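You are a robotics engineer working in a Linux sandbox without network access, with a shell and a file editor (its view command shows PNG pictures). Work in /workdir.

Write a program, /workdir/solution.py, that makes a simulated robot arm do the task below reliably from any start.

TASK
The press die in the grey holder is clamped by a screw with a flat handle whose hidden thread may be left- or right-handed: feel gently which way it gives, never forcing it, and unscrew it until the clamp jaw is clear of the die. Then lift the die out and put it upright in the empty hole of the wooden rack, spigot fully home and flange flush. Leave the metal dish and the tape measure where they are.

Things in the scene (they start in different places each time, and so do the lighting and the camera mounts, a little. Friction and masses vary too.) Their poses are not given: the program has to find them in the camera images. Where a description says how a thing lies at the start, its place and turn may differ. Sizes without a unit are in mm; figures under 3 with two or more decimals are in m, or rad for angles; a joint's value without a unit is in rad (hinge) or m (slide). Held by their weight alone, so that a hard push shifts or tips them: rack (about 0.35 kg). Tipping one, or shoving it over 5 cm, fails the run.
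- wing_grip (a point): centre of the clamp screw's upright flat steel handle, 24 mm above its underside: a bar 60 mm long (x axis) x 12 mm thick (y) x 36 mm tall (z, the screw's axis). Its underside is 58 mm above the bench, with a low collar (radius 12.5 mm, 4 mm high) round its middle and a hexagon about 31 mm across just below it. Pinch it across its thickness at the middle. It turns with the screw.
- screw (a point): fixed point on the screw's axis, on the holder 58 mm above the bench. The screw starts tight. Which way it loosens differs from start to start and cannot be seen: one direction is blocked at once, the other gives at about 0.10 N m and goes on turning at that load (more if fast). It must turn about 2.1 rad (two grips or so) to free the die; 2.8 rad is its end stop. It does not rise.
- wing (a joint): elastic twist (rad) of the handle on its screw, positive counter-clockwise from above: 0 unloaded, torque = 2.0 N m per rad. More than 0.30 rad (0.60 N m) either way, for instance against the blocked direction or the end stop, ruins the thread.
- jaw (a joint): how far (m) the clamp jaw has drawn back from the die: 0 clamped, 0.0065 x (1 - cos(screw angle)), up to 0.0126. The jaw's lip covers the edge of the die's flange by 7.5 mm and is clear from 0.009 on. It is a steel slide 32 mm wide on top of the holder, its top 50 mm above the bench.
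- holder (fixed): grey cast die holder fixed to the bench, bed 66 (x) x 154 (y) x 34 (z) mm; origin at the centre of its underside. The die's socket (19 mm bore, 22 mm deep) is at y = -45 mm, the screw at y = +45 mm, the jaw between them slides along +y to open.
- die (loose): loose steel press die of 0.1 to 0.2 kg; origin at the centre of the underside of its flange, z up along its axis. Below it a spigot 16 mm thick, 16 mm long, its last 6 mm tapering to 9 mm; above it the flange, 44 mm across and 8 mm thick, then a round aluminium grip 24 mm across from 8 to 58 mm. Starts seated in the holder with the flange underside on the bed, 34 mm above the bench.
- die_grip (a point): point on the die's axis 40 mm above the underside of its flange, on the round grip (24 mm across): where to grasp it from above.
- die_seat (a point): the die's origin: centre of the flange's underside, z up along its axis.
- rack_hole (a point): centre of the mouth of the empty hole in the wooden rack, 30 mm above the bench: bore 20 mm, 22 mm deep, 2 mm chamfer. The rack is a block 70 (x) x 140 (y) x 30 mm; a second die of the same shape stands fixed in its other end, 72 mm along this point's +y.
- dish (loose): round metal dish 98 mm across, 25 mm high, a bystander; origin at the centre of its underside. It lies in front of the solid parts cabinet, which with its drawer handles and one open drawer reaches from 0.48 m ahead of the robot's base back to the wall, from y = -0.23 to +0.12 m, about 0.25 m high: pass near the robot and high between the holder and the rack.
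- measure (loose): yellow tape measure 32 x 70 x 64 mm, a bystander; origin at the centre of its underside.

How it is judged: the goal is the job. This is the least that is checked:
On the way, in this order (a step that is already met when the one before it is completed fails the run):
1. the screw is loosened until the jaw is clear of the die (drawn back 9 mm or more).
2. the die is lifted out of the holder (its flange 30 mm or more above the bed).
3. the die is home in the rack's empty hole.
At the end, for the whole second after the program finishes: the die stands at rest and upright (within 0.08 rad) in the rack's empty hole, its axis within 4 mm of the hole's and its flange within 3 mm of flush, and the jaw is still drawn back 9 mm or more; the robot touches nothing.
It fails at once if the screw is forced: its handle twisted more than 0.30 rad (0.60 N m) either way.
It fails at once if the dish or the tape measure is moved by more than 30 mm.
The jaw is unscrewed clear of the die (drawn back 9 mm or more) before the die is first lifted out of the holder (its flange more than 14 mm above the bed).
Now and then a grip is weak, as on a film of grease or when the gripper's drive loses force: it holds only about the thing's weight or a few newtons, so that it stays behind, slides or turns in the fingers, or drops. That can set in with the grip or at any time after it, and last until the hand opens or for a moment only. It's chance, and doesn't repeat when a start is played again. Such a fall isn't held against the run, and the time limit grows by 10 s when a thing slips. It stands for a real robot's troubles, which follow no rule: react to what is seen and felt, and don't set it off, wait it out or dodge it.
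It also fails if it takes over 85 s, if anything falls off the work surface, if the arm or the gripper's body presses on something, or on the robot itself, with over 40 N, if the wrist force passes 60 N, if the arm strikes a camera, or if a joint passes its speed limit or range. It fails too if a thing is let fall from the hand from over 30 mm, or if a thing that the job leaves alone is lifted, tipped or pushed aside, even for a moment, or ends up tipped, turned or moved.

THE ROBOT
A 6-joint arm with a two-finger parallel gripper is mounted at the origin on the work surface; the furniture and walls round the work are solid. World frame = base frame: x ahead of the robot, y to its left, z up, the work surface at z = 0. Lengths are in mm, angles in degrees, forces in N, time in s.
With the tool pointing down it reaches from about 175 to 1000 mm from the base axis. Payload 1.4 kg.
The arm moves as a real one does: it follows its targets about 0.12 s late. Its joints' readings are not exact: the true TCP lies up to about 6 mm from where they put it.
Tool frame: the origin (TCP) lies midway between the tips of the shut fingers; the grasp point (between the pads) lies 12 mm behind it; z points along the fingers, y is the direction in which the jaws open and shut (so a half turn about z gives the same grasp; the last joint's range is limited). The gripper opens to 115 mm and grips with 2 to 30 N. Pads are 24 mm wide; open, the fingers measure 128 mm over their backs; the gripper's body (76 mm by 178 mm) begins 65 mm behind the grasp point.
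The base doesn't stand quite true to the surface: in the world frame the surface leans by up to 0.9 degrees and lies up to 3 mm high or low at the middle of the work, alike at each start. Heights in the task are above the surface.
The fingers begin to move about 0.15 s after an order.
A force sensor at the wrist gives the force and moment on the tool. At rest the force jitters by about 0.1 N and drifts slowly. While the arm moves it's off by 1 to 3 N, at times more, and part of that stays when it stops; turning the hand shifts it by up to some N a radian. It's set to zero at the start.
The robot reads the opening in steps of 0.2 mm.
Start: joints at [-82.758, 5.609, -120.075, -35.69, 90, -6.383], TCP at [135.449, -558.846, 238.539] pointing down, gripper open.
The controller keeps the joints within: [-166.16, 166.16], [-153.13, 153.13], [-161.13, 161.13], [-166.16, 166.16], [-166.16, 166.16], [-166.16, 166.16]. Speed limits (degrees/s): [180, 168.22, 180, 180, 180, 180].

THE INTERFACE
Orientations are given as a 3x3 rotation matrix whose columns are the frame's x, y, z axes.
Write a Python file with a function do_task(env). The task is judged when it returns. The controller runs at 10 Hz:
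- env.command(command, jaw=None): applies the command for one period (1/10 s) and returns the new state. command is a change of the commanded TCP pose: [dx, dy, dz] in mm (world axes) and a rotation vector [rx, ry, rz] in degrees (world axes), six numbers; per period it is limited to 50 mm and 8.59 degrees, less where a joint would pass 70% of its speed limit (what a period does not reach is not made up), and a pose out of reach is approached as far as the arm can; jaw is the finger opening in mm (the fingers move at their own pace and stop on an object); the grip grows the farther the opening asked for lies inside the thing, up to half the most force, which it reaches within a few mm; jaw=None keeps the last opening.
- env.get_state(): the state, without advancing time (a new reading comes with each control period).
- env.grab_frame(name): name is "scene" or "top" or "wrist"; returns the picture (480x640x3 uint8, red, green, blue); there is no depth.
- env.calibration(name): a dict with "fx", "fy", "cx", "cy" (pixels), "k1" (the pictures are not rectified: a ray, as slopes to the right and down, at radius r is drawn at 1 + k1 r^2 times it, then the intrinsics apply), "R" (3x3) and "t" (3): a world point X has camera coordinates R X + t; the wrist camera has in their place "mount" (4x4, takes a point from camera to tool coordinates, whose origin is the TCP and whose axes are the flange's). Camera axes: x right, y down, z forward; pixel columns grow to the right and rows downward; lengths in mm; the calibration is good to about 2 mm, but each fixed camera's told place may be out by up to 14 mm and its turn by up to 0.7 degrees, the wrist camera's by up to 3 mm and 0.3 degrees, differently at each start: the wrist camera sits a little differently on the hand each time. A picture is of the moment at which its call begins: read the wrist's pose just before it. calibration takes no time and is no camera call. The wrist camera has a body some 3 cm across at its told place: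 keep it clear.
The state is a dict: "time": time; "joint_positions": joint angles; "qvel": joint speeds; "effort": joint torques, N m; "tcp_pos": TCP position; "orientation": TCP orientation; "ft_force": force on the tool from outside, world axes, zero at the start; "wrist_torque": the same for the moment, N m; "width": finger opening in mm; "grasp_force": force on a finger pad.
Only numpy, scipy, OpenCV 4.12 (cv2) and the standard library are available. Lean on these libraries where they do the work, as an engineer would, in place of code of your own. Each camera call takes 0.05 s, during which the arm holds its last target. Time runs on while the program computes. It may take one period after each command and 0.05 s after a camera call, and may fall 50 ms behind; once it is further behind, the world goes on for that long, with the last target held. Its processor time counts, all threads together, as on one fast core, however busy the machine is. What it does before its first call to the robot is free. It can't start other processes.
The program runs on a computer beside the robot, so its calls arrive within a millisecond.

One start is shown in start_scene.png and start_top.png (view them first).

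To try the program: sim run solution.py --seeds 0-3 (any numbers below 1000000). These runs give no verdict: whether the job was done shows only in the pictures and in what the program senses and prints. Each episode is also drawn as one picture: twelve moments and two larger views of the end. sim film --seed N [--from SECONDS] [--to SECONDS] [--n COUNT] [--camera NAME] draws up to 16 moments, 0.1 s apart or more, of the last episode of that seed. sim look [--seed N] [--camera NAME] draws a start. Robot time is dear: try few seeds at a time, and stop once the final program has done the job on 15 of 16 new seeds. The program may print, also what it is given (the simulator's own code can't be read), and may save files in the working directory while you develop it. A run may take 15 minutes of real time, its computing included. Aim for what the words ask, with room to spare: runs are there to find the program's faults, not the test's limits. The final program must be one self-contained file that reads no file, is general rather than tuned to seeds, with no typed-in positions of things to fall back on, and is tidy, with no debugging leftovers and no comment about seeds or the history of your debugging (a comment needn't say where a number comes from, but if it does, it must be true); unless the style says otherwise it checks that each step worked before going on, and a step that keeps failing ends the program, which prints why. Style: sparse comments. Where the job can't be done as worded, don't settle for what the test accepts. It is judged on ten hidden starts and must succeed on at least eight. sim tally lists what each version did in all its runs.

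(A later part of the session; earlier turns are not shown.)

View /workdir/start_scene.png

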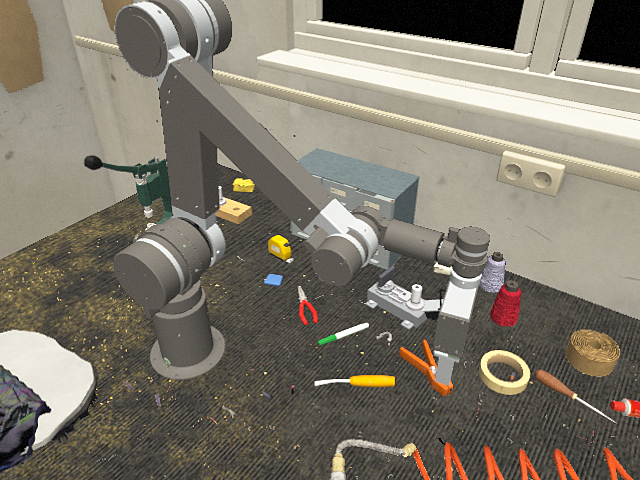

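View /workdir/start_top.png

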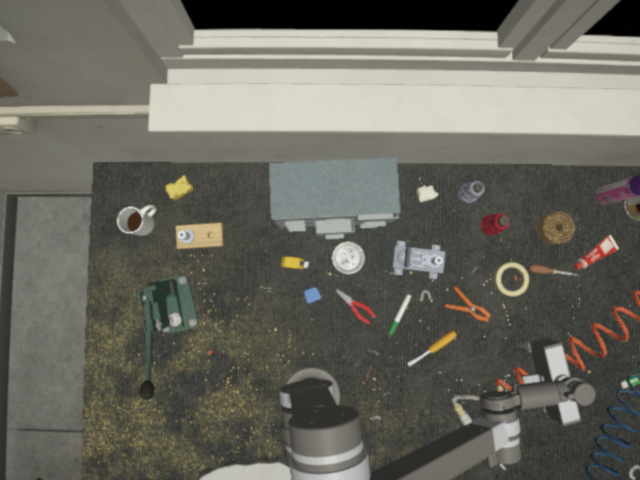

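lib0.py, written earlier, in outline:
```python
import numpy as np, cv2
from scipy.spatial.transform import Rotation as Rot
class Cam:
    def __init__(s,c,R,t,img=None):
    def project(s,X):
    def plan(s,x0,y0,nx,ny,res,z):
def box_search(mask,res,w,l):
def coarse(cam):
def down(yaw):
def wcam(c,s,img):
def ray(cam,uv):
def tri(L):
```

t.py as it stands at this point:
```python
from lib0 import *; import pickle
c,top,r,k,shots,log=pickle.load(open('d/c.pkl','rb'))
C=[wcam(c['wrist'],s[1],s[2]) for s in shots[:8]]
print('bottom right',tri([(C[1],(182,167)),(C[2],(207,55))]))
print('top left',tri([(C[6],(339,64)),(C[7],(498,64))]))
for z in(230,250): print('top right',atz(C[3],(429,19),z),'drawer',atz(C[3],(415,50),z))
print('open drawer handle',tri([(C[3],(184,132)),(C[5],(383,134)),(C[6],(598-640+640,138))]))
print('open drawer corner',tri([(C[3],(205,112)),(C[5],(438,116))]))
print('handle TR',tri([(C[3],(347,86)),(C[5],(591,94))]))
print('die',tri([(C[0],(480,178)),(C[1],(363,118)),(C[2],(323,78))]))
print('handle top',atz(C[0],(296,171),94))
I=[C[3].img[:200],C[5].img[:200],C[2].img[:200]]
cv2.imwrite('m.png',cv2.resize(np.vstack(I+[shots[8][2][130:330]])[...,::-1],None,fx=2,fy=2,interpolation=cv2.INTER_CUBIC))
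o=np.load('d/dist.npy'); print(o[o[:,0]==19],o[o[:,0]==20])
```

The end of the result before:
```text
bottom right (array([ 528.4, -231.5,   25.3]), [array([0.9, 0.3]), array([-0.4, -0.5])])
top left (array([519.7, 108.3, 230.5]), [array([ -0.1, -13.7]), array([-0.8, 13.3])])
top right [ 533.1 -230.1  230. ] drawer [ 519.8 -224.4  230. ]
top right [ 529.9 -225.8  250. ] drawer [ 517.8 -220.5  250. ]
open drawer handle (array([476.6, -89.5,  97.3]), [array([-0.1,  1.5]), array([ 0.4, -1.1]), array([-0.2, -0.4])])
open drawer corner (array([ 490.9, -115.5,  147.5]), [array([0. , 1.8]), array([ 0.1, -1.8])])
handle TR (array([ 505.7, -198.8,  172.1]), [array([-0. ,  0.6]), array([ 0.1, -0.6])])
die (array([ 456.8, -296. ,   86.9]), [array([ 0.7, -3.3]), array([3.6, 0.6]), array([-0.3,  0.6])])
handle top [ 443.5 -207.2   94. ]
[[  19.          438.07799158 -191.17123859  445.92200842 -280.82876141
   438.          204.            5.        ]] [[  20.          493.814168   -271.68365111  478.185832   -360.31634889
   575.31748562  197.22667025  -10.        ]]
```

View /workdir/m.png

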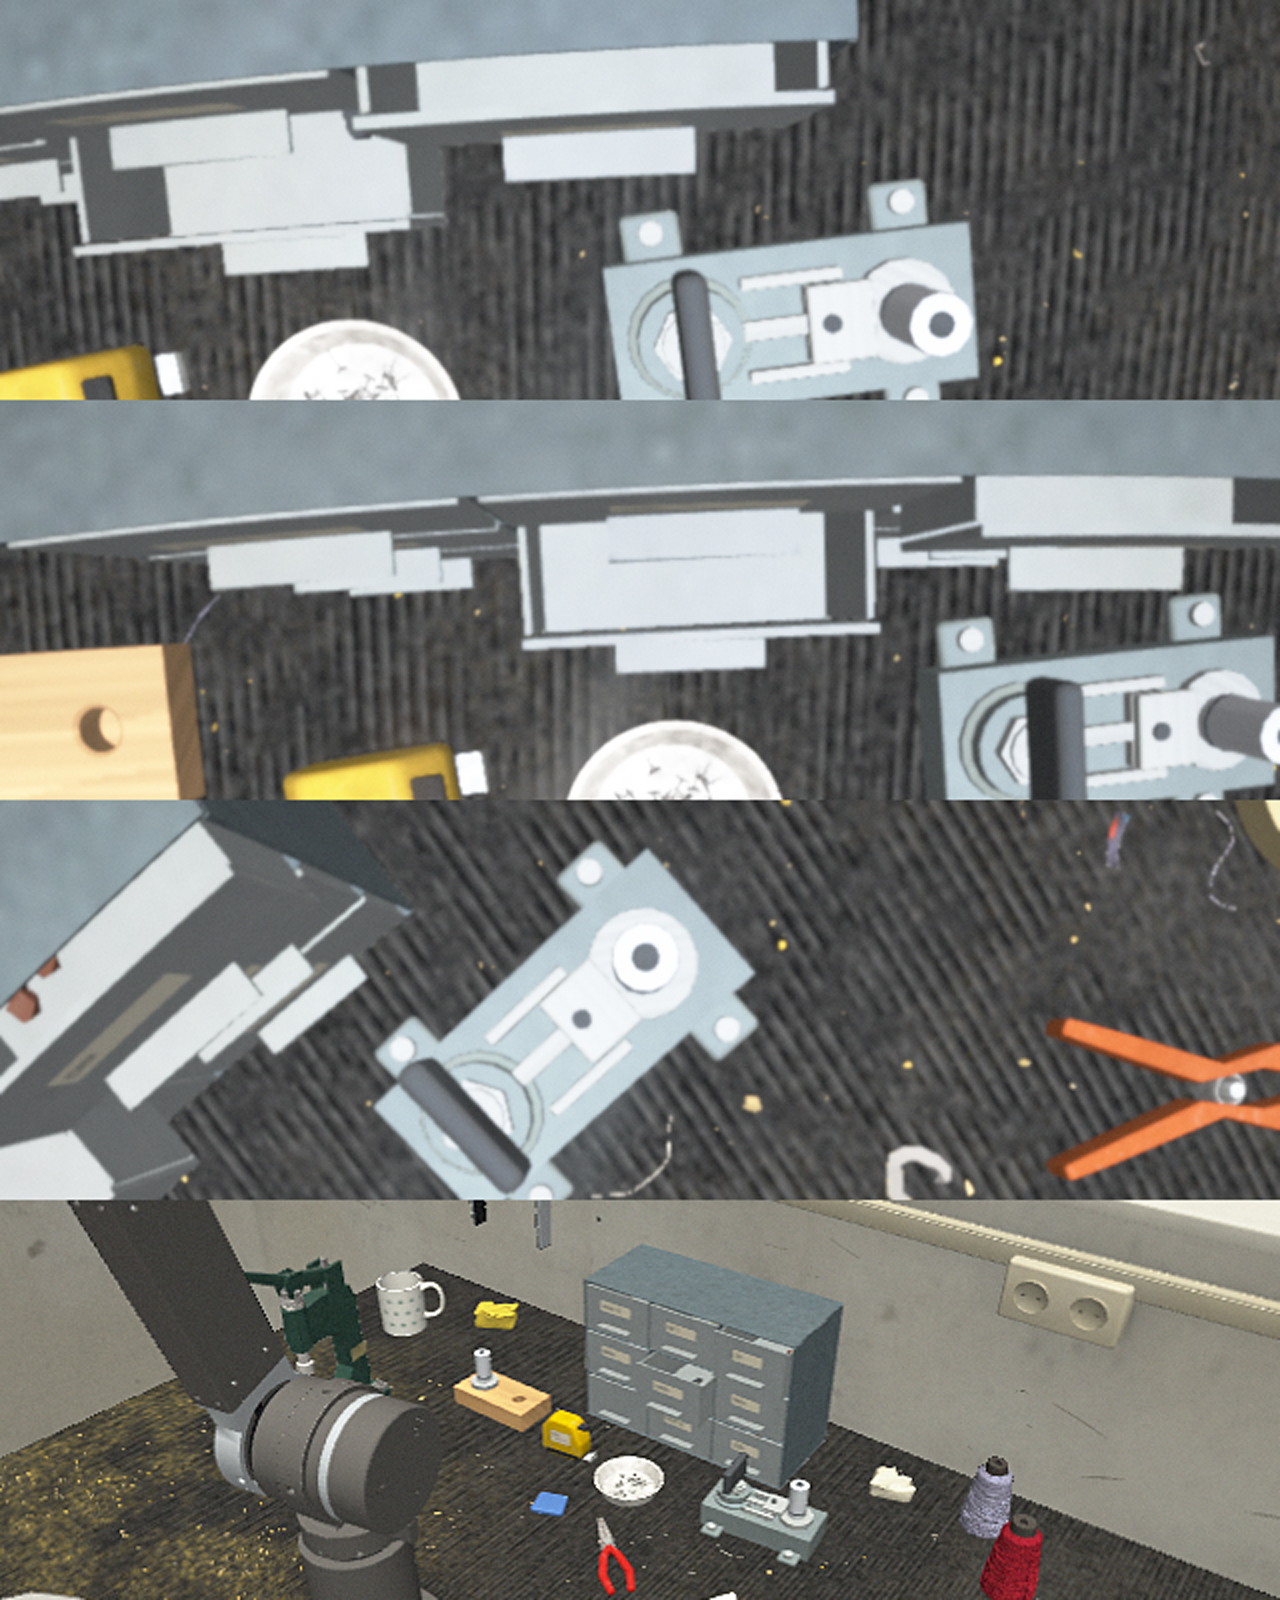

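```bash
cd /workdir; cat > t.py <<'E'
from lib0 import *; import pickle
np.set_printoptions(precision=2,suppress=True,linewidth=150)
c,top,r,k,shots,log=pickle.load(open('d/w446_-396.pkl','rb'))
for s in log[8:38]: print('%.2f'%s['time'],s['tcp_pos'],s['ft_force'],s['wrist_torque'],s['qvel'])
from scipy.optimize import least_squares
L=log+pickle.load(open('d/c.pkl','rb'))[-1]
q=np.radians([s['joint_positions'] for s in L]); P=np.array([s['tcp_pos'] for s in L])
def f(v):
    a=q[:,1]; b=a-q[:,2]; g=b+q[:,3]
    r=v[0]*np.sin(a)+v[1]*np.sin(b)+v[2]*np.sin(g); z=v[3]+v[0]*np.cos(a)+v[1]*np.cos(b)
    return np.r_[r*np.cos(q[:,0])-v[4]*np.sin(q[:,0])-P[:,0],r*np.sin(q[:,0])+v[4]*np.cos(q[:,0])-P[:,1],z-P[:,2]]
s=least_squares(f,[400,400,100,0,64]); print(s.x,abs(s.fun).max())
E
python3 t.py
```

```text
1.13 [ 308.63 -461.95  217.24] [-0.21  3.08 -0.84] [ 0.02 -0.02  0.05] [ 37.62   7.64   0.67  -6.02  -0.04 -34.49]
1.23 [ 338.95 -444.08  212.4 ] [1.29 3.91 0.03] [ 0.03 -0.03  0.06] [ 34.8    9.91   4.14  -4.97  -0.02 -32.29]
1.33 [ 366.68 -428.37  208.57] [3.41 3.47 1.13] [ 0.03 -0.04  0.06] [ 30.13  10.56   6.46  -3.97  -0.07 -28.6 ]
1.43 [ 390.21 -415.16  205.42] [ 4.89  5.87 -1.99] [ 0.05 -0.04  0.07] [ 24.     9.75   6.75  -2.93  -0.01 -23.46]
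1.53 [ 408.24 -404.94  202.89] [1.54 5.24 0.23] [ 0.05 -0.04  0.08] [ 16.91   7.61   5.61  -1.76   0.03 -16.92]
1.63 [ 419.79 -398.57  201.23] [ 1.46  5.4  -0.82] [ 0.05 -0.05  0.07] [ 8.65  4.57  3.69 -1.09 -0.03 -9.32]
1.73 [ 424.69 -396.22  200.56] [ 1.77  4.81 -0.29] [ 0.04 -0.04  0.09] [ 2.19  1.42  1.29 -0.42 -0.08 -3.33]
1.83 [ 425.44 -396.08  200.57] [1.19 4.31 0.18] [ 0.03 -0.01  0.07] [ 0.02 -0.02  0.1  -0.1   0.03 -0.88]
1.93 [ 425.49 -396.13  200.64] [ 1.4   4.31 -0.17] [ 0.04 -0.01  0.08] [-0.    0.03  0.12  0.04 -0.01 -0.17]
2.03 [ 425.59 -396.25  200.79] [1.36 4.48 0.05] [ 0.03 -0.01  0.07] [-0.    0.04  0.19 -0.05 -0.01 -0.06]
2.18 [ 426.18 -396.93  200.52] [1.57 4.79 0.  ] [ 0.04 -0.    0.07] [-0.    3.33 -0.39 -7.55 -0.02 -0.02]
2.28 [ 427.35 -398.28  194.52] [2.5  4.88 2.17] [ 0.02 -0.01  0.09] [  0.02  13.72  -5.37 -21.82   0.02  -0.03]
2.38 [ 427.24 -398.16  176.5 ] [1.93 5.22 1.27] [ 0.03 -0.02  0.09] [ -0.02  23.38  -8.43 -28.65  -0.03   0.01]
2.48 [ 425.84 -396.55  153.92] [ 2.56  4.6  -1.24] [ 0.03 -0.02  0.08] [ -0.02  20.96  -6.21 -20.5   -0.01  -0.02]
2.58 [ 424.62 -395.14  139.78] [ 1.97  5.37 -1.25] [ 0.03 -0.01  0.08] [ 0.03  8.12 -1.7  -7.88  0.01 -0.01]
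2.68 [ 425.13 -395.7   138.41] [1.67 4.1  0.23] [ 0.03 -0.02  0.08] [ 0.06 -0.96  0.06 -2.81 -0.03  0.04]
2.78 [ 425.83 -396.36  140.54] [1.47 4.82 0.57] [ 0.03 -0.01  0.09] [ 0.17 -1.66  0.16 -0.54 -0.01  0.  ]
2.88 [ 426.19 -396.54  141.67] [1.37 4.76 0.02] [ 0.02 -0.01  0.07] [ 0.13 -0.35 -0.03 -0.06 -0.03  0.02]
3.03 [ 427.04 -395.99  141.92] [1.66 4.06 0.11] [ 0.01 -0.    0.08] [ 2.91  0.08 -0.81 -3.12  0.03  3.61]
3.13 [ 430.5  -390.56  140.17] [0.69 3.75 1.04] [-0.02  0.    0.08] [10.27  2.16 -6.2  -8.89 -0.   10.82]
3.23 [ 436.05 -376.39  133.12] [ 2.26  4.64 -1.29] [ 0.02 -0.01  0.07] [ 15.82   4.5  -10.11 -11.76  -0.01  14.83]
3.33 [ 441.37 -360.09  124.36] [ 0.74  5.09 -1.48] [ 0.08 -0.03  0.08] [12.53  4.35 -7.29 -8.29 -0.   10.9 ]
3.43 [ 444.62 -351.28  119.69] [2.2  5.01 0.08] [ 0.08 -0.02  0.08] [ 4.45  1.75 -1.57 -3.31 -0.03  4.33]
3.53 [ 445.91 -350.26  119.61] [ 1.43  4.77 -0.18] [ 0.04 -0.02  0.08] [-0.05  0.05  0.21 -0.88 -0.05  1.17]
3.63 [ 446.14 -350.49  119.85] [ 2.11  4.68 -0.42] [ 0.02 -0.01  0.09] [-0.02 -0.    0.16  0.05  0.03  0.26]
3.73 [ 446.18 -350.66  119.96] [ 1.96  4.76 -0.39] [ 0.03 -0.01  0.09] [-0.19 -0.    0.06 -0.1  -0.1   0.08]
3.88 [ 446.02 -350.99  120.09] [ 1.65  4.74 -0.45] [ 0.04 -0.01  0.09] [-0.27 -0.26  0.21  0.11  0.03  4.41]
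3.98 [ 446.11 -351.79  120.89] [ 1.21  4.89 -0.37] [ 0.04 -0.01  0.09] [-0.79 -0.7   1.11  1.9   0.05 15.78]
4.08 [ 446.05 -353.27  122.26] [ 1.62  4.62 -0.46] [ 0.04 -0.    0.08] [-1.48 -1.18  2.29  3.3   0.01 29.74]
4.18 [ 446.06 -355.82  124.53] [ 1.44  3.82 -0.09] [ 0.03 -0.01  0.07] [-2.19 -1.62  3.32  4.98 -0.01 43.35]
[434.56 444.24 168.21  65.22  63.92] 2.380721468011643
```

```bash
cd /workdir; cat > solution.py <<'E'
"""Unscrew the die clamp, then move the press die from the holder to the rack.

Lengths are in mm, angles in rad, forces in N and torques in N m.
"""
from collections import namedtuple

import cv2
import numpy as np
from scipy.optimize import least_squares
from scipy.spatial.transform import Rotation

DEG = np.pi / 180
UP = np.array([0.0, 0.0, 1.0])

Block = namedtuple("Block", "name width length height")
HOLDER = Block("holder", 66, 154, 34)
RACK = Block("rack", 70, 140, 30)
SCREW_Y, SOCKET_Y, HOLE_Y = 45, -45, -36
DIE_GRIP, DIE_TOP, SPIGOT = 40, 58, 16
HANDLE_GRIP, JAW_TOP = 82, 50
PAD_DEPTH = 12

# The fixed cabinet as boxes: carcass with drawer fronts, drawer handles, open drawer.
CABINET = np.array([[[516, -232, 0], [800, 120, 250]],
                    [[503, -203, 0], [520, 95, 180]],
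                    [[476, -120, 0], [520, 0, 155]]], float)
MARGIN = 10
WRIST_RANGE = 155 * DEG
SURVEY_Z, HOVER_Z, CARRY_Z, CARRY_X = 280, 200, 170, 290

TURN_GOAL = 2.38
JAW_CLEAR = 10.0
BLOCKED_TORQUE, PROBE_ANGLE = 0.2, 11 * DEG


class Failure(Exception):
    pass


def heading(angle):
    return np.array([np.cos(angle), np.sin(angle), 0.0])


def spin(angle):
    return Rotation.from_rotvec(angle * UP).as_matrix()


def wrap(angle, period=2 * np.pi):
    return (angle + period / 2) % period - period / 2


def on(frame, x, y, z):
    """World position of points given in a frame (x, y, z, yaw)."""
    return frame[:3] + np.stack(np.broadcast_arrays(x, y, z), -1) @ spin(frame[3]).T


# ---------------------------------------------------------------- vision

class View:
    """A picture together with the camera's pose."""

    def __init__(self, image, lens, axes, place, tool_axes=np.eye(3)):
        self.image, self.lens, self.axes, self.place = image, lens, axes, place
        self.tool_axes = tool_axes
        self.grey = cv2.cvtColor(image, cv2.COLOR_RGB2GRAY).astype(np.float32)

    def project(self, points, shift=(0, 0, 0)):
        p = (points - self.place - self.tool_axes @ shift) @ self.axes
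        u = p[..., :2] / p[..., 2:]
        u = u * (1 + self.lens["k1"] * (u * u).sum(-1, keepdims=True))
        return u * [self.lens["fx"], self.lens["fy"]] + [self.lens["cx"], self.lens["cy"]]

    def sample(self, pixels, colour=False):
        return cv2.remap(self.image if colour else self.grey, pixels.astype(np.float32), None,
                         cv2.INTER_LINEAR)


def level_grid(centre, half_x, half_y, step):
    x, y = np.meshgrid(np.arange(-half_x, half_x + step / 2, step),
                       np.arange(-half_y, half_y + step / 2, step), indexing="ij")
    return np.dstack([x, y, 0 * x]) + centre


def find_block(view, block, grid, yaws):
    """Rough frame of the holder or the rack: the best-filled box of its colour."""
    step = grid[1, 0, 0] - grid[0, 0, 0]
    plan = view.sample(view.project(grid), colour=True)
    hue, sat, val = cv2.split(cv2.cvtColor(plan, cv2.COLOR_RGB2HSV))
    bright = val > 1.5 * np.median(val[val > 0])
    tint = (hue > 8) & (hue < 32) & (sat > 50) & (sat < 165) if block is RACK else sat < 60
    mask = (bright & tint).astype(np.float32)
    offsets = level_grid(0, 120, 120, step)
    best, frame = 0.5, None
    for yaw in yaws:
        beyond = (abs(offsets @ spin(yaw))[..., :2] - [block.width / 2, block.length / 2]).max(-1)
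        inside, around = beyond < 0, (beyond > 6) & (beyond < 30)
        kernel = (inside / inside.sum() - around / around.sum()).astype(np.float32)
        score = cv2.filter2D(mask, -1, kernel, borderType=cv2.BORDER_CONSTANT)
        if score.max() > best:
            best, frame = score.max(), np.r_[grid.reshape(-1, 3)[score.argmax(), :2], 0, yaw]
    if frame is None:
        raise Failure(f"the {block.name} is not in sight")
    return frame


def fit_block(views, block, frame):
    """Fit the outline of the block's top. Returns its frame and the camera mount's error.

    The mount's error is only observable from views at different turns of the hand.
    """
    t = np.linspace(-0.92, 0.92, 30)
    one = np.ones_like(t)
    x = np.r_[one, -one, t, t] * block.width / 2
    y = np.r_[t, t, one, -one] * block.length / 2
    out_x, out_y = np.repeat([[1, -1, 0, 0], [0, 0, 1, -1]], len(t), axis=1)

    def pixels(view, v, outward=0):
        points = on(v[:4], x + outward * out_x, y + outward * out_y, block.height)
        return view.project(points, np.r_[v[4:], 0])

    v = np.r_[frame, 0, 0]
    for reach in (12, 6, 3):
        steps = np.arange(-reach, reach + 0.1, 0.25)
        edges = []
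        for view in views:
            at = pixels(view, v)
            normal = pixels(view, v, 1) - at
            normal /= np.linalg.norm(normal, axis=1, keepdims=True)
            profile = view.sample(at[:, None] + steps[:, None] * normal[:, None])
            drop = profile[:, :-6] - profile[:, 6:]
            edges.append((at + steps[drop.argmax(1) + 3, None] * normal, normal, drop.max(1) > 15))

        def misfit(v):
            gaps = [((pixels(view, v) - at) * normal).sum(1)[seen]
                    for view, (at, normal, seen) in zip(views, edges)]
            return np.concatenate(gaps + [[v[2] / 10], v[4:] / 4])

        fit = least_squares(misfit, v, loss="cauchy", f_scale=reach / 6, x_scale=[1, 1, 1, 0.01, 1, 1])
        v = fit.x
    if (abs(fit.fun) < 1.5).sum() < 0.5 * len(x) * len(views):
        raise Failure(f"the {block.name}'s outline does not fit the pictures")
    return v[:4], np.r_[v[4:], 0]


def find_dot(view, near, radius, reach):
    """Centre of a dark dot on a bright level face, or None."""
    step = 0.25
    rim = radius + 4
    grid = level_grid(near, reach + rim, reach + rim, step)
    r = np.linalg.norm(level_grid(0, rim, rim, step), axis=-1)
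    template = np.clip(r - radius + 0.5, 0, 1).astype(np.float32)
    plan = view.sample(view.project(grid))
    score = np.nan_to_num(cv2.matchTemplate(plan, template, cv2.TM_CCOEFF_NORMED,
                                            mask=(r < rim).astype(np.float32)), posinf=0)
    i, j = np.unravel_index(score.argmax(), score.shape)
    return grid[i + len(r) // 2, j + len(r) // 2] if score[i, j] > 0.7 else None


def handle_darkness(view, screw, angle):
    bar = level_grid(0, 27, 5, 1).reshape(-1, 3) @ spin(angle).T + screw
    points = bar + np.array([64, 76, 88])[:, None, None] * UP
    return -view.sample(view.project(points)).clip(120, 170).mean()


def find_handle(view, screw):
    """Direction of the dark handle (modulo a half turn); screw is on the bench plane."""
    angles = np.arange(-90, 90) * DEG
    score = np.array([handle_darkness(view, screw, a) for a in angles])
    weight = np.clip(score - score.max() + 1, 0, None)
    return np.angle((weight * np.exp(2j * angles)).sum()) / 2
E
cat > t.py <<'E'
from solution import *; import pickle,time
np.set_printoptions(precision=2,suppress=True,linewidth=150)
def V(c,s,im,sh=np.zeros(3)):
    R=np.array(s['orientation']); M=c['mount']; return View(im,c,R@M[:3,:3],s['tcp_pos']+R@(M[:3,3]+sh),R)
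T=[]
for f in ['d/w446_-396.pkl','d/w518_340.pkl','d/c.pkl']:
    c,top,r,k,shots,log=pickle.load(open(f,'rb')); ct=c['top']
    tv=View(top,ct,ct['R'].T,-ct['R'].T@ct['t'])
    for b in (HOLDER,RACK):
        S=[s for s in shots if s[0]==b.name]
        if not S: continue
        t=time.time(); f0=find_block(tv,b,level_grid([430,0,b.height],280,640,4),np.arange(-90,90,6)*DEG)
        vs=[V(c['wrist'],*s[1:]) for s in S]
        f1=find_block(vs[0],b,level_grid(f0[:3]+b.height*UP,150,150,3),f0[3]+np.arange(-9,10,3)*DEG)
        f2,sh=fit_block([vs[0],vs[-1]],b,f1); print(b.name,f0,f1,f2,sh,time.time()-t)
        for s in S:
            v=V(c['wrist'],*s[1:],sh); print('  ',fit_block([v],b,f2)[0],end=' ')
            loc=lambda p: None if p is None else (p-f2[:3])@spin(f2[3])
            if b is HOLDER:
                print(loc(find_dot(v,on(f2,0,-45,92),5,8)),loc(find_dot(v,on(f2,0,-5,50),4,12)),(find_handle(v,on(f2,0,45,0))-f2[3])/DEG)
            else: print(loc(find_dot(v,on(f2,0,36,88),5,8)))
        g=level_grid(0,50,90,.3); p=v.sample(vs[0].project(on(f2,g[...,0],g[...,1],b.height),sh),True) if 0 else vs[0].sample(vs[0].project(on(f2,g[...,0],g[...,1],b.height),sh),True)
        p=p[...,::-1].copy(); P=lambda x,y:(int((y+90)/.3),int((x+50)/.3))
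        cv2.rectangle(p,P(-b.width/2,-b.length/2),P(b.width/2,b.length/2),(0,0,255)); cv2.circle(p,P(0,-36 if b is RACK else -45),40 if b is RACK else 73,(0,0,255)); T.append(p)
T.append(T[0]*0);cv2.imwrite('m.png',np.vstack([np.hstack(T[i:i+2]) for i in (0,2,4)]))
E
python3 t.py
```

View /workdir/m.png

```text
holder [ 446.   -392.      0.     -0.21] [ 455.   -407.      0.     -0.21] [ 455.63 -410.99   -4.82   -0.2 ] [2.22 2.91 0.  ] 0.15137314796447754
   [ 455.59 -410.98   -5.1    -0.2 ] [  0.59 -45.39  92.  ] [ -0.   -12.65  50.  ] 0.7878423110665149
   [ 455.8  -410.99   -5.17   -0.2 ] [  0.83 -45.34  92.  ] [  0.29 -12.84  50.  ] 1.3949974477958165
   [ 455.67 -411.25   -5.51   -0.2 ] [  0.64 -44.36  92.  ] [  0.09 -13.14  50.  ] 1.4903497022156507
   [ 455.66 -411.     -4.65   -0.2 ] [  0.59 -45.39  92.  ] [ -0.   -12.65  50.  ] -0.9658064482933639
rack [494. 380.   0.   0.] [500.   371.     0.    -0.05] [501.73 368.39  -0.22  -0.05] [1.94 2.77 0.  ] 0.14972829818725586
   [501.75 368.41  -0.1   -0.05] [ 0.51 35.78 88.  ]
   [501.78 368.47  -0.49  -0.05] [ 0.5  36.03 88.  ]
   [501.69 368.49  -0.69  -0.05] [ 0.51 35.78 88.  ]
   [501.73 368.36  -0.34  -0.05] [ 0.5  36.03 88.  ]
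holder [518. 340.   0.   0.] [497. 334.   0.   0.] [499.85 334.34  -1.43  -0.04] [ 2.63 -0.36  0.  ] 0.15226197242736816
   [499.88 334.35  -1.17  -0.04] [  0.24 -44.74  92.  ] [ -0.19 -12.51  50.  ] -0.021674689861579496
   [499.8  334.57  -1.49  -0.04] [  0.23 -44.49  92.  ] [ -0.2  -12.26  50.  ] 0.21660636060239566
   [499.68 334.75  -1.47  -0.04] None [ -0.44 -12.52  50.  ] 2.0113234899877432
   [499.84 334.3   -1.57  -0.04] [  0.24 -44.74  92.  ] [  0.08 -13.    50.  ] 0.2959265654331063
rack [ 462.   -332.      0.     -0.31] [ 450.   -332.      0.     -0.26] [ 451.17 -331.76   -3.96   -0.27] [ 3.01 -0.21  0.  ] 0.14087677001953125
   [ 451.13 -331.75   -4.08   -0.27] [ 0.61 35.65 88.  ]
   [ 451.19 -331.53   -4.37   -0.27] [ 0.86 35.72 88.  ]
   [ 451.59 -331.44   -4.54   -0.27] None
   [ 451.19 -331.76   -3.83   -0.27] [ 0.68 35.41 88.  ]
holder [ 462.  -240.     0.     0.1] [ 450.   -252.      0.      0.16] [ 450.28 -252.69   -3.89    0.13] [1.17 2.1  0.  ] 0.1481468677520752
   [ 450.28 -252.72   -4.13    0.13] [  0.21 -45.28  92.  ] [ -0.05 -12.81  50.  ] 0.019092435753083028
   [ 450.29 -252.7    -3.78    0.13] [  0.46 -45.31  92.  ] [ -0.01 -12.57  50.  ] -0.4684804887795097
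```

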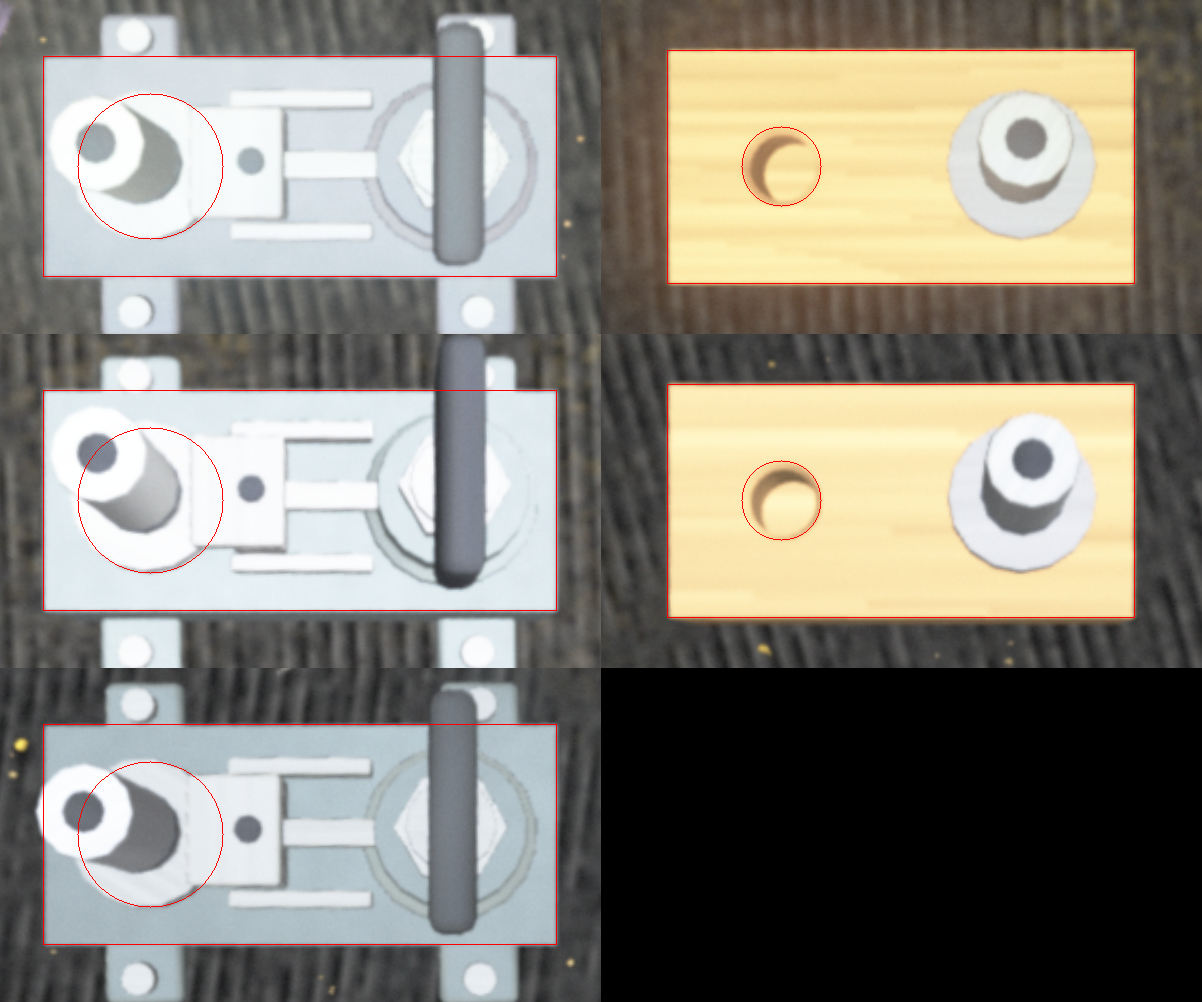

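```bash
cd /workdir; python3 - <<'E'
s=open('solution.py').read()
s=s[:s.index("def handle_darkness")]
s+='''def find_handle(view, holder):
    """World direction of the dark handle, modulo a half turn."""
    bed = np.median(view.sample(view.project(on(holder, *level_grid(0, 30, 70, 2).T[:2], HOLDER.height))))
    bar = level_grid(0, 27, 5, 1).reshape(-1, 3) + np.array([64, 76, 88])[:, None, None] * UP
    screw = on(holder, 0, SCREW_Y, 0)
    angles = np.arange(-90, 90) * DEG
    light = np.array([view.sample(view.project(bar @ spin(a).T + screw)).clip(0.7 * bed, 0.9 * bed).mean()
                      for a in angles]) / bed
    if light.min() > 0.76:
        raise Failure("the handle is not in sight")
    weight = np.clip(light.min() + 0.004 - light, 0, None)
    return np.angle((weight * np.exp(2j * angles)).sum()) / 2


# ---------------------------------------------------------------- hand poses
# A pose is (x, y, z, yaw, lean x, lean y): the tool points down with its x axis at yaw,
# which is not wrapped, and is then leant by a level rotation vector.

def axes_of(pose):
    return Rotation.from_rotvec([*pose[4:], 0]).as_matrix() @ spin(pose[3]) @ np.diag([1.0, -1, -1])


def upright(point, yaw, z=None):
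    return np.array([point[0], point[1], point[2] if z is None else z, yaw, 0, 0])


def advanced(pose, distance):
    """The pose moved along the fingers."""
    return pose + np.r_[distance * axes_of(pose)[:, 2], 0, 0, 0]


def pinch_pose(point, angle, lean):
    """Pads at the point and parallel to a level bar that runs in the given direction."""
    bar = Rotation.from_rotvec([*lean, 0]).inv().apply(heading(angle))
    yaw = angle + wrap(np.arctan2(bar[1], bar[0]) - angle)
    return advanced(np.r_[point, yaw, lean], PAD_DEPTH)


def last_joint(pose):
    """Approximate angle of joint 6."""
    axes = axes_of(pose)
    wrist = pose[:3] - 240 * axes[:, 2]
    base = np.arctan2(wrist[1], wrist[0]) - np.arcsin(64 / max(np.hypot(*wrist[:2]), 65))
    zero = np.cross(axes[:, 2], heading(base + np.pi / 2))
    angle = np.arctan2(-zero @ axes[:, 1], zero @ axes[:, 0])
    return base - pose[3] + wrap(angle - base + pose[3])


def box_surface(low, high):
    ticks = [np.linspace(a, b, int((b - a) / 12) + 2) for a, b in zip(low, high)]
    points = np.stack(np.meshgrid(*ticks), -1).reshape(-1, 3)
    return points[((points == low) | (points == high)).any(1)]


class Arm:
    def __init__(self, env):
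        self.env = env
        self.lens = env.calibration("wrist")
        self.mount = np.array(self.lens["mount"], float)
        eye = self.mount[:3, 3]
        self.hull = np.vstack([box_surface([-38, -89, -170], [38, 89, -77]),
                               box_surface([-12, -30, -77], [12, 30, 0]),
                               box_surface(eye - [35, 16, 16], eye + 16)])
        self.state = env.get_state()
        self.pose = self.measured_pose(0)
        self.zero = np.zeros(6)

    def measured_pose(self, near_yaw):
        axes = np.array(self.state["orientation"])
        lean = Rotation.align_vectors(axes[:, 2], -UP)[0]
        x_axis = lean.inv().apply(axes[:, 0])
        yaw = near_yaw + wrap(np.arctan2(x_axis[1], x_axis[0]) - near_yaw)
        return np.r_[self.state["tcp_pos"], yaw, lean.as_rotvec()[:2]]

    def clearance(self, pose):
        """Distance between the hand, with its camera, and the cabinet."""
        points = (self.hull @ axes_of(pose).T + pose[:3])[:, None]
        gaps = np.maximum(np.maximum(CABINET[:, 0] - points, points - CABINET[:, 1]), 0)
        return np.sqrt((gaps ** 2).sum(-1).min())

    def can_reach(self, pose):
        return abs(last_joint(pose)) < WRIST_RANGE and self.clearance(pose) > MARGIN

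    def step(self, pose=None, jaw=None):
        pose = self.pose if pose is None else pose
        turn = Rotation.from_matrix(axes_of(pose) @ axes_of(self.pose).T).as_rotvec()
        self.state = self.env.command([*(pose - self.pose)[:3], *(turn / DEG)], jaw=jaw)
        self.pose = np.array(pose)

    def wait(self, periods, jaw=None):
        for _ in range(periods):
            self.step(jaw=jaw)

    def glide(self, goal, jaw=None, speed=40):
        """Move with a smooth start and stop, yielding after every period."""
        start, change = self.pose, goal - self.pose
        radius = min(np.hypot(*start[:2]), np.hypot(*goal[:2]))
        distance = np.linalg.norm(change[:3])
        periods = max(distance / min(speed, radius / 8), np.linalg.norm(change[3:]) / (7 * DEG),
                      abs(last_joint(goal) - last_joint(start)) / (10 * DEG))
        ramp = np.ones(4) / 4
        shares = np.cumsum(np.convolve(np.ones(int(periods) + 1), ramp))
        for share in shares / shares[-1]:
            self.step(start + share * change, jaw)
            yield

    def move(self, goal, jaw=None, speed=40, limit=25):
        """Free move, which backs off and fails if the hand meets something."""
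        calm, trail = np.array(self.state["ft_force"]), [self.pose] * 4
        for _ in self.glide(goal, jaw, speed):
            trail.append(self.pose)
            if np.linalg.norm(self.state["ft_force"] - calm) > limit:
                for pose in trail[-2:-6:-1]:
                    self.step(pose)
                raise Failure("the hand ran into something")

    def settle(self):
        """Come to rest in free air, making up for any motion that the controller cut short."""
        self.wait(4)
        goal, actual = self.pose, self.measured_pose(self.pose[3])
        if np.linalg.norm((goal - actual)[:3]) > 4 or np.linalg.norm((goal - actual)[3:]) > 1.5 * DEG:
            self.pose = actual
            self.move(goal)
            self.wait(4)

    def tare(self):
        readings = []
        for _ in range(2):
            self.step()
            readings.append(np.r_[self.state["ft_force"], self.state["wrist_torque"]])
        self.zero = np.mean(readings, 0)

    @property
    def force(self):
        return self.state["ft_force"] - self.zero[:3]

    @property
    def torque(self):
        return self.state["wrist_torque"] - self.zero[3:]

    def set_jaw(self, opening, pose=lambda: None):
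        """Order an opening and wait until the fingers have stopped."""
        for count in range(25):
            before = self.state["width"]
            self.step(pose(), opening)
            if count >= 3 and abs(self.state["width"] - before) < 0.5:
                break

    def look(self):
        state = self.env.get_state()
        image = self.env.grab_frame("wrist")
        axes = np.array(state["orientation"])
        return View(image, self.lens, axes @ self.mount[:3, :3],
                    state["tcp_pos"] + axes @ self.mount[:3, 3], axes)

    def look_from_top(self):
        lens = self.env.calibration("top")
        axes = np.array(lens["R"]).T
        return View(self.env.grab_frame("top"), lens, axes, -axes @ lens["t"])


# ---------------------------------------------------------------- the job

class Job:
    def __init__(self, env):
        self.arm = Arm(env)
        self.frames = {}
        self.loosening = 0

    def run(self):
        top = self.arm.look_from_top()
        for block in (HOLDER, RACK):
            self.frames[block] = find_block(top, block, level_grid([430, 0, block.height], 280, 640, 4),
                                            np.arange(-90, 90, 6) * DEG)
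        self.survey(RACK)
        self.survey(HOLDER)
        self.unscrew()
        self.transfer()

    def survey(self, block):
        """Locate a block from two wrist pictures, and correct the camera's mount by them."""
        arm, frame = self.arm, self.frames[block]
        if arm.pose[2] < SURVEY_Z - 50:
            arm.move(upright(arm.pose, arm.pose[3], SURVEY_Z))
        yaws = np.array([-65, 0] if arm.pose[3] < -30 * DEG else [0, -65]) * DEG
        views = []
        for yaw in yaws:
            arm.move(upright(frame, yaw, SURVEY_Z), jaw=115)
            arm.settle()
            views.append(arm.look())
        frame = find_block(views[0], block, level_grid(frame[:3] + block.height * UP, 150, 150, 3),
                           frame[3] + np.arange(-9, 10, 3) * DEG)
        frame, shift = fit_block(views, block, frame)
        arm.mount[:3, 3] += shift
        view = arm.look()
        die_y = SOCKET_Y if block is HOLDER else -HOLE_Y
        for _ in range(2):
            if find_dot(view, on(frame, 0, die_y, block.height + DIE_TOP), 5, 5) is not None:
                self.frames[block] = frame
                return
            frame[3] = wrap(frame[3] + np.pi)
        raise Failure(f"no die is seen in the {block.name}")

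    # ---- unscrewing

    def inspect_clamp(self, view):
        """The handle's direction, and the y of the dot on the jaw in the holder's frame."""
        holder, _ = fit_block([view], HOLDER, self.frames[HOLDER])
        dot = find_dot(view, on(holder, 0, -7, JAW_TOP), 4, 10)
        if dot is None:
            raise Failure("the jaw is not in sight")
        return find_handle(view, holder), ((dot - holder[:3]) @ spin(holder[3]))[1]

    def unscrew(self):
        arm, holder = self.arm, self.frames[HOLDER]
        tight, clamped = self.inspect_clamp(arm.look())
        handle, turned = tight, 0.0
        for _ in range(6):
            self.stroke(handle, TURN_GOAL - turned)
            arm.move(upright(holder, arm.pose[3], HOVER_Z), jaw=75)
            arm.settle()
            handle, jaw = self.inspect_clamp(arm.look())
            turned = wrap(self.loosening * (handle - tight) - 80 * DEG, np.pi) + 80 * DEG
            print(f"screw turned {turned:.2f} rad, jaw drawn back {jaw - clamped:.1f} mm")
            if jaw - clamped > JAW_CLEAR:
                return
        raise Failure("the jaw does not come clear of the die")

    def room(self, point, angle, lean, turn):
        """How much of a turn the hand can make from a pinch; negative if it cannot pinch at all."""
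        done = -1.0
        for part in np.linspace(0, turn, int(abs(turn) / (6 * DEG)) + 2):
            if not self.arm.can_reach(pinch_pose(point, angle + part, lean)):
                break
            done = abs(part)
        return done

    def plan_pinch(self, point, handle, remaining):
        """Choose the hand's angle and the least lean away from the cabinet that gives room to turn."""
        away = point - np.clip(point, *CABINET[0])
        bearing = np.arctan2(away[1], away[0]) + np.pi / 2
        options = []
        for size in np.arange(0, 31, 5) * DEG:
            for swing in np.array([0, -25, 25] if size else [0]) * DEG:
                lean = size * heading(bearing + swing)[:2]
                for angle in handle + np.pi * np.arange(-1, 2):
                    if self.loosening:
                        room = self.room(point, angle, lean, self.loosening * remaining)
                        enough = room > 0.999 * remaining
                    else:
                        both = [self.room(point, angle, lean, way * remaining) for way in (1, -1)]
                        enough = min(both) > PROBE_ANGLE
                        room = sum(both) if enough else -1
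                    options.append((enough, room - 0.1 * abs(angle - self.arm.pose[3]) - size, angle, lean))
            if any(option[0] for option in options):
                break
        _, merit, angle, lean = max(options, key=lambda option: option[:2])
        if not arm_can_pinch(self.arm, point, angle, lean):
            raise Failure("there is no room for the hand at the screw")
        return angle, lean

    def stroke(self, handle, remaining):
        """Pinch the handle, turn it as far as there is room, and let go."""
        arm = self.arm
        point = on(self.frames[HOLDER], 0, SCREW_Y, HANDLE_GRIP)
        angle, lean = self.plan_pinch(point, handle, remaining)
        rooms = {way: self.room(point, angle, lean, way * remaining) for way in (1, -1)}
        print("DBG plan", point, angle / DEG, lean / DEG, rooms)
        pose = pinch_pose(point, angle, lean)
        arm.move(upright(point, pose[3], HOVER_Z), jaw=40)
        arm.move(advanced(pose, -35))
        arm.settle()
        arm.tare()
        arm.move(pose, speed=10, limit=12)
        pinch = Pinch(arm, point, angle, lean)
        if pinch.close():
            self.loosening = self.loosening or pinch.feel_way(max(rooms, key=rooms.get))
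            if self.loosening:
                pinch.turn_to(angle + self.loosening * rooms[self.loosening])
        pinch.release()
        arm.move(advanced(arm.pose, -70))

    # ---- moving the die

    def free_yaw(self, point, near):
        """A turn of the upright hand at a grasp point that keeps well clear of the cabinet."""
        poses = [upright(point - PAD_DEPTH * UP, yaw) for yaw in np.arange(-200, 200, 10) * DEG]
        poses = [pose for pose in poses if self.arm.can_reach(pose)]
        if not poses:
            raise Failure("there is no room for the hand beside the cabinet")
        return max(poses, key=lambda pose: min(self.arm.clearance(pose), 30) - 3 * abs(pose[3] - near))[3]

    def transfer(self):
        arm = self.arm
        grip = on(self.frames[HOLDER], 0, SOCKET_Y, HOLDER.height + DIE_GRIP)
        home = on(self.frames[RACK], 0, HOLE_Y, RACK.height + DIE_GRIP)
        yaw = self.free_yaw(grip, arm.pose[3])
        pose = upright(grip - PAD_DEPTH * UP, yaw)
        arm.move(upright(grip, yaw, HOVER_Z), jaw=50)
        arm.move(advanced(pose, -45))
        arm.settle()
        arm.move(pose, speed=12, limit=12)
        arm.wait(2)
        arm.tare()
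        arm.set_jaw(10)
        arm.look()
        arm.move(advanced(pose, -30), speed=8)
        arm.wait(2)
        arm.look()
        arm.move(upright(grip, yaw, CARRY_Z))
        yaw2 = self.free_yaw(home, yaw)
        arm.move(upright([CARRY_X, np.clip(grip[1], -230, 230)], yaw, CARRY_Z))
        arm.move(upright([CARRY_X, np.clip(home[1], -230, 230)], yaw2, CARRY_Z))
        arm.move(upright(home, yaw2, CARRY_Z))
        pose = upright(home - PAD_DEPTH * UP, yaw2)
        arm.move(advanced(pose, -40))
        arm.settle()
        arm.look()
        arm.tare()
        while arm.force[2] < 4 and arm.pose[2] > pose[2] - 8:
            arm.step(advanced(arm.pose, 3 if arm.pose[2] > pose[2] + 7 else 1))
        print("DBG contact", arm.state["tcp_pos"] - pose[:3], arm.force)
        arm.wait(3)
        arm.set_jaw(50)
        arm.move(upright(home, yaw2, HOVER_Z))
        arm.set_jaw(75)
        dot = find_dot(arm.look(), home + (DIE_TOP - DIE_GRIP) * UP, 5, 8)
        print("DBG dot", dot - home)


def arm_can_pinch(arm, point, angle, lean):
    return arm.can_reach(pinch_pose(point, angle, lean))


class Pinch:
    """The hand on the screw's handle, giving way to side forces as it turns."""

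    def __init__(self, arm, point, angle, lean):
        self.arm, self.point, self.angle, self.lean = arm, point.copy(), angle, lean

    @property
    def twist(self):
        """Torque that the hand puts on the screw."""
        return -self.arm.torque[2]

    def yielding_pose(self):
        force = self.arm.force
        self.point += np.clip(0.04 * (force - np.clip(force, -3, 3)), -0.6, 0.6)
        return pinch_pose(self.point, self.angle, self.lean)

    def step(self, turn=0.0):
        self.angle += turn
        self.arm.step(self.yielding_pose())

    def close(self):
        self.arm.set_jaw(4, self.yielding_pose)
        for _ in range(3):
            self.step()
        return True

    def feel_way(self, first):
        start = self.angle
        for way in (first, -first):
            while way * (self.angle - start) < PROBE_ANGLE and way * self.twist < BLOCKED_TORQUE:
                self.step(way * DEG * (1 if way * (self.angle - start) > -DEG else 2))
            self.step()
            if way * self.twist < BLOCKED_TORQUE:
                return way
        return 0

    def turn_to(self, goal):
        speed = 0
        while abs(goal - self.angle) > 1e-6:
            left = goal - self.angle
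            speed = min(speed + DEG, 4 * DEG, abs(left) / 2 + DEG, abs(left))
            self.step(np.sign(left) * speed)
            if abs(self.twist) > 0.35:
                break
        self.step()
        self.step()

    def release(self):
        self.arm.set_jaw(40)


def do_task(env):
    try:
        Job(env).run()
    except Failure as failure:
        print("Stopped:", failure)
'''
open('solution.py','w').write(s)
E
cat > wrap.txt <<'E'

_do=do_task
def do_task(env):
    import pickle,sys,time,traceback
    np.set_printoptions(precision=2,suppress=True,linewidth=160)
    log=[];pics=[]
    class W:
        def __getattr__(s,n): return getattr(env,n)
        def command(s,c,jaw=None):
            st=env.command(c,jaw=jaw); f=sys._getframe(1); n=[]
            while f and len(n)<5: n.append(f.f_code.co_name); f=f.f_back
            log.append((dict(st),c,jaw,n)); return st
        def grab_frame(s,n):
            st=env.get_state(); im=env.grab_frame(n); pics.append((n,st,im)); return im
    name='d/run_%d.pkl'%(time.time()*10%1e7)
    try: _do(W())
    finally:
        pickle.dump((log,pics,{n:env.calibration(n) for n in('top','wrist','scene')}),open(name,'wb')); print(name)
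E
cat > dev.sh <<'E'
cat solution.py wrap.txt $2 > dev.py; sim run dev.py --seeds $1
E
cat > show.py <<'E'
import pickle,sys,numpy as np,cv2
np.set_printoptions(precision=2,suppress=True,linewidth=200,formatter={'float':'{:7.2f}'.format})
log,pics,c=pickle.load(open(sys.argv[1],'rb')); a,b=map(float,sys.argv[2:4])
for s,cmd,jaw,n in log:
    if a<=s['time']<=b:
        R=np.array(s['orientation'])
        print('%5.1f'%s['time'],np.array(s['tcp_pos']),'%6.1f %6.1f'%(np.degrees(np.arctan2(R[1,0],R[0,0])),s['joint_positions'][5]),np.array(s['ft_force']),'%6.3f %6.3f %6.3f'%tuple(s['wrist_torque']),'w%5.1f g%4.1f'%(s['width'],s['grasp_force']),[x for x in n if x not in('step','glide','wait')][:2])
I=[cv2.putText(p[2][...,::-1].copy(),'%.1f'%p[1]['time'],(5,30),0,1,(0,255,0),2) for p in pics if a<=p[1]['time']<=b][-12:]
if I:
    I+=[I[0]*0]*(-len(I)%3); cv2.imwrite('m.png',np.vstack([np.hstack(I[i:i+3]) for i in range(0,len(I),3)]))
E
sh dev.sh 1
```

```text
seed 1: ran (35.53 s, 0.18 s of it while the program computed)
  peaks (forces smoothed over 0.04 s; joint_speed as a share of its limit): {'wrist_N': 9.26, 'joint_speed': 0.42}
  printed:
    DBG plan [ 464.26 -366.9    77.48] -12.036375933750746 [ 0. -0.] {1: np.float64(2.0695652173913044), -1: np.float64(2.38)}
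    screw turned 2.28 rad, jaw drawn back 11.2 mm
    DBG contact [ 0.5   0.13 -0.75] [-1.45 -0.19  6.69]
    DBG dot [ 1.5  0.5 18. ]
    d/run_2176184.pkl
seed 1 drawn, picture: /workdir/pics/film_5_1.png
1 run
```

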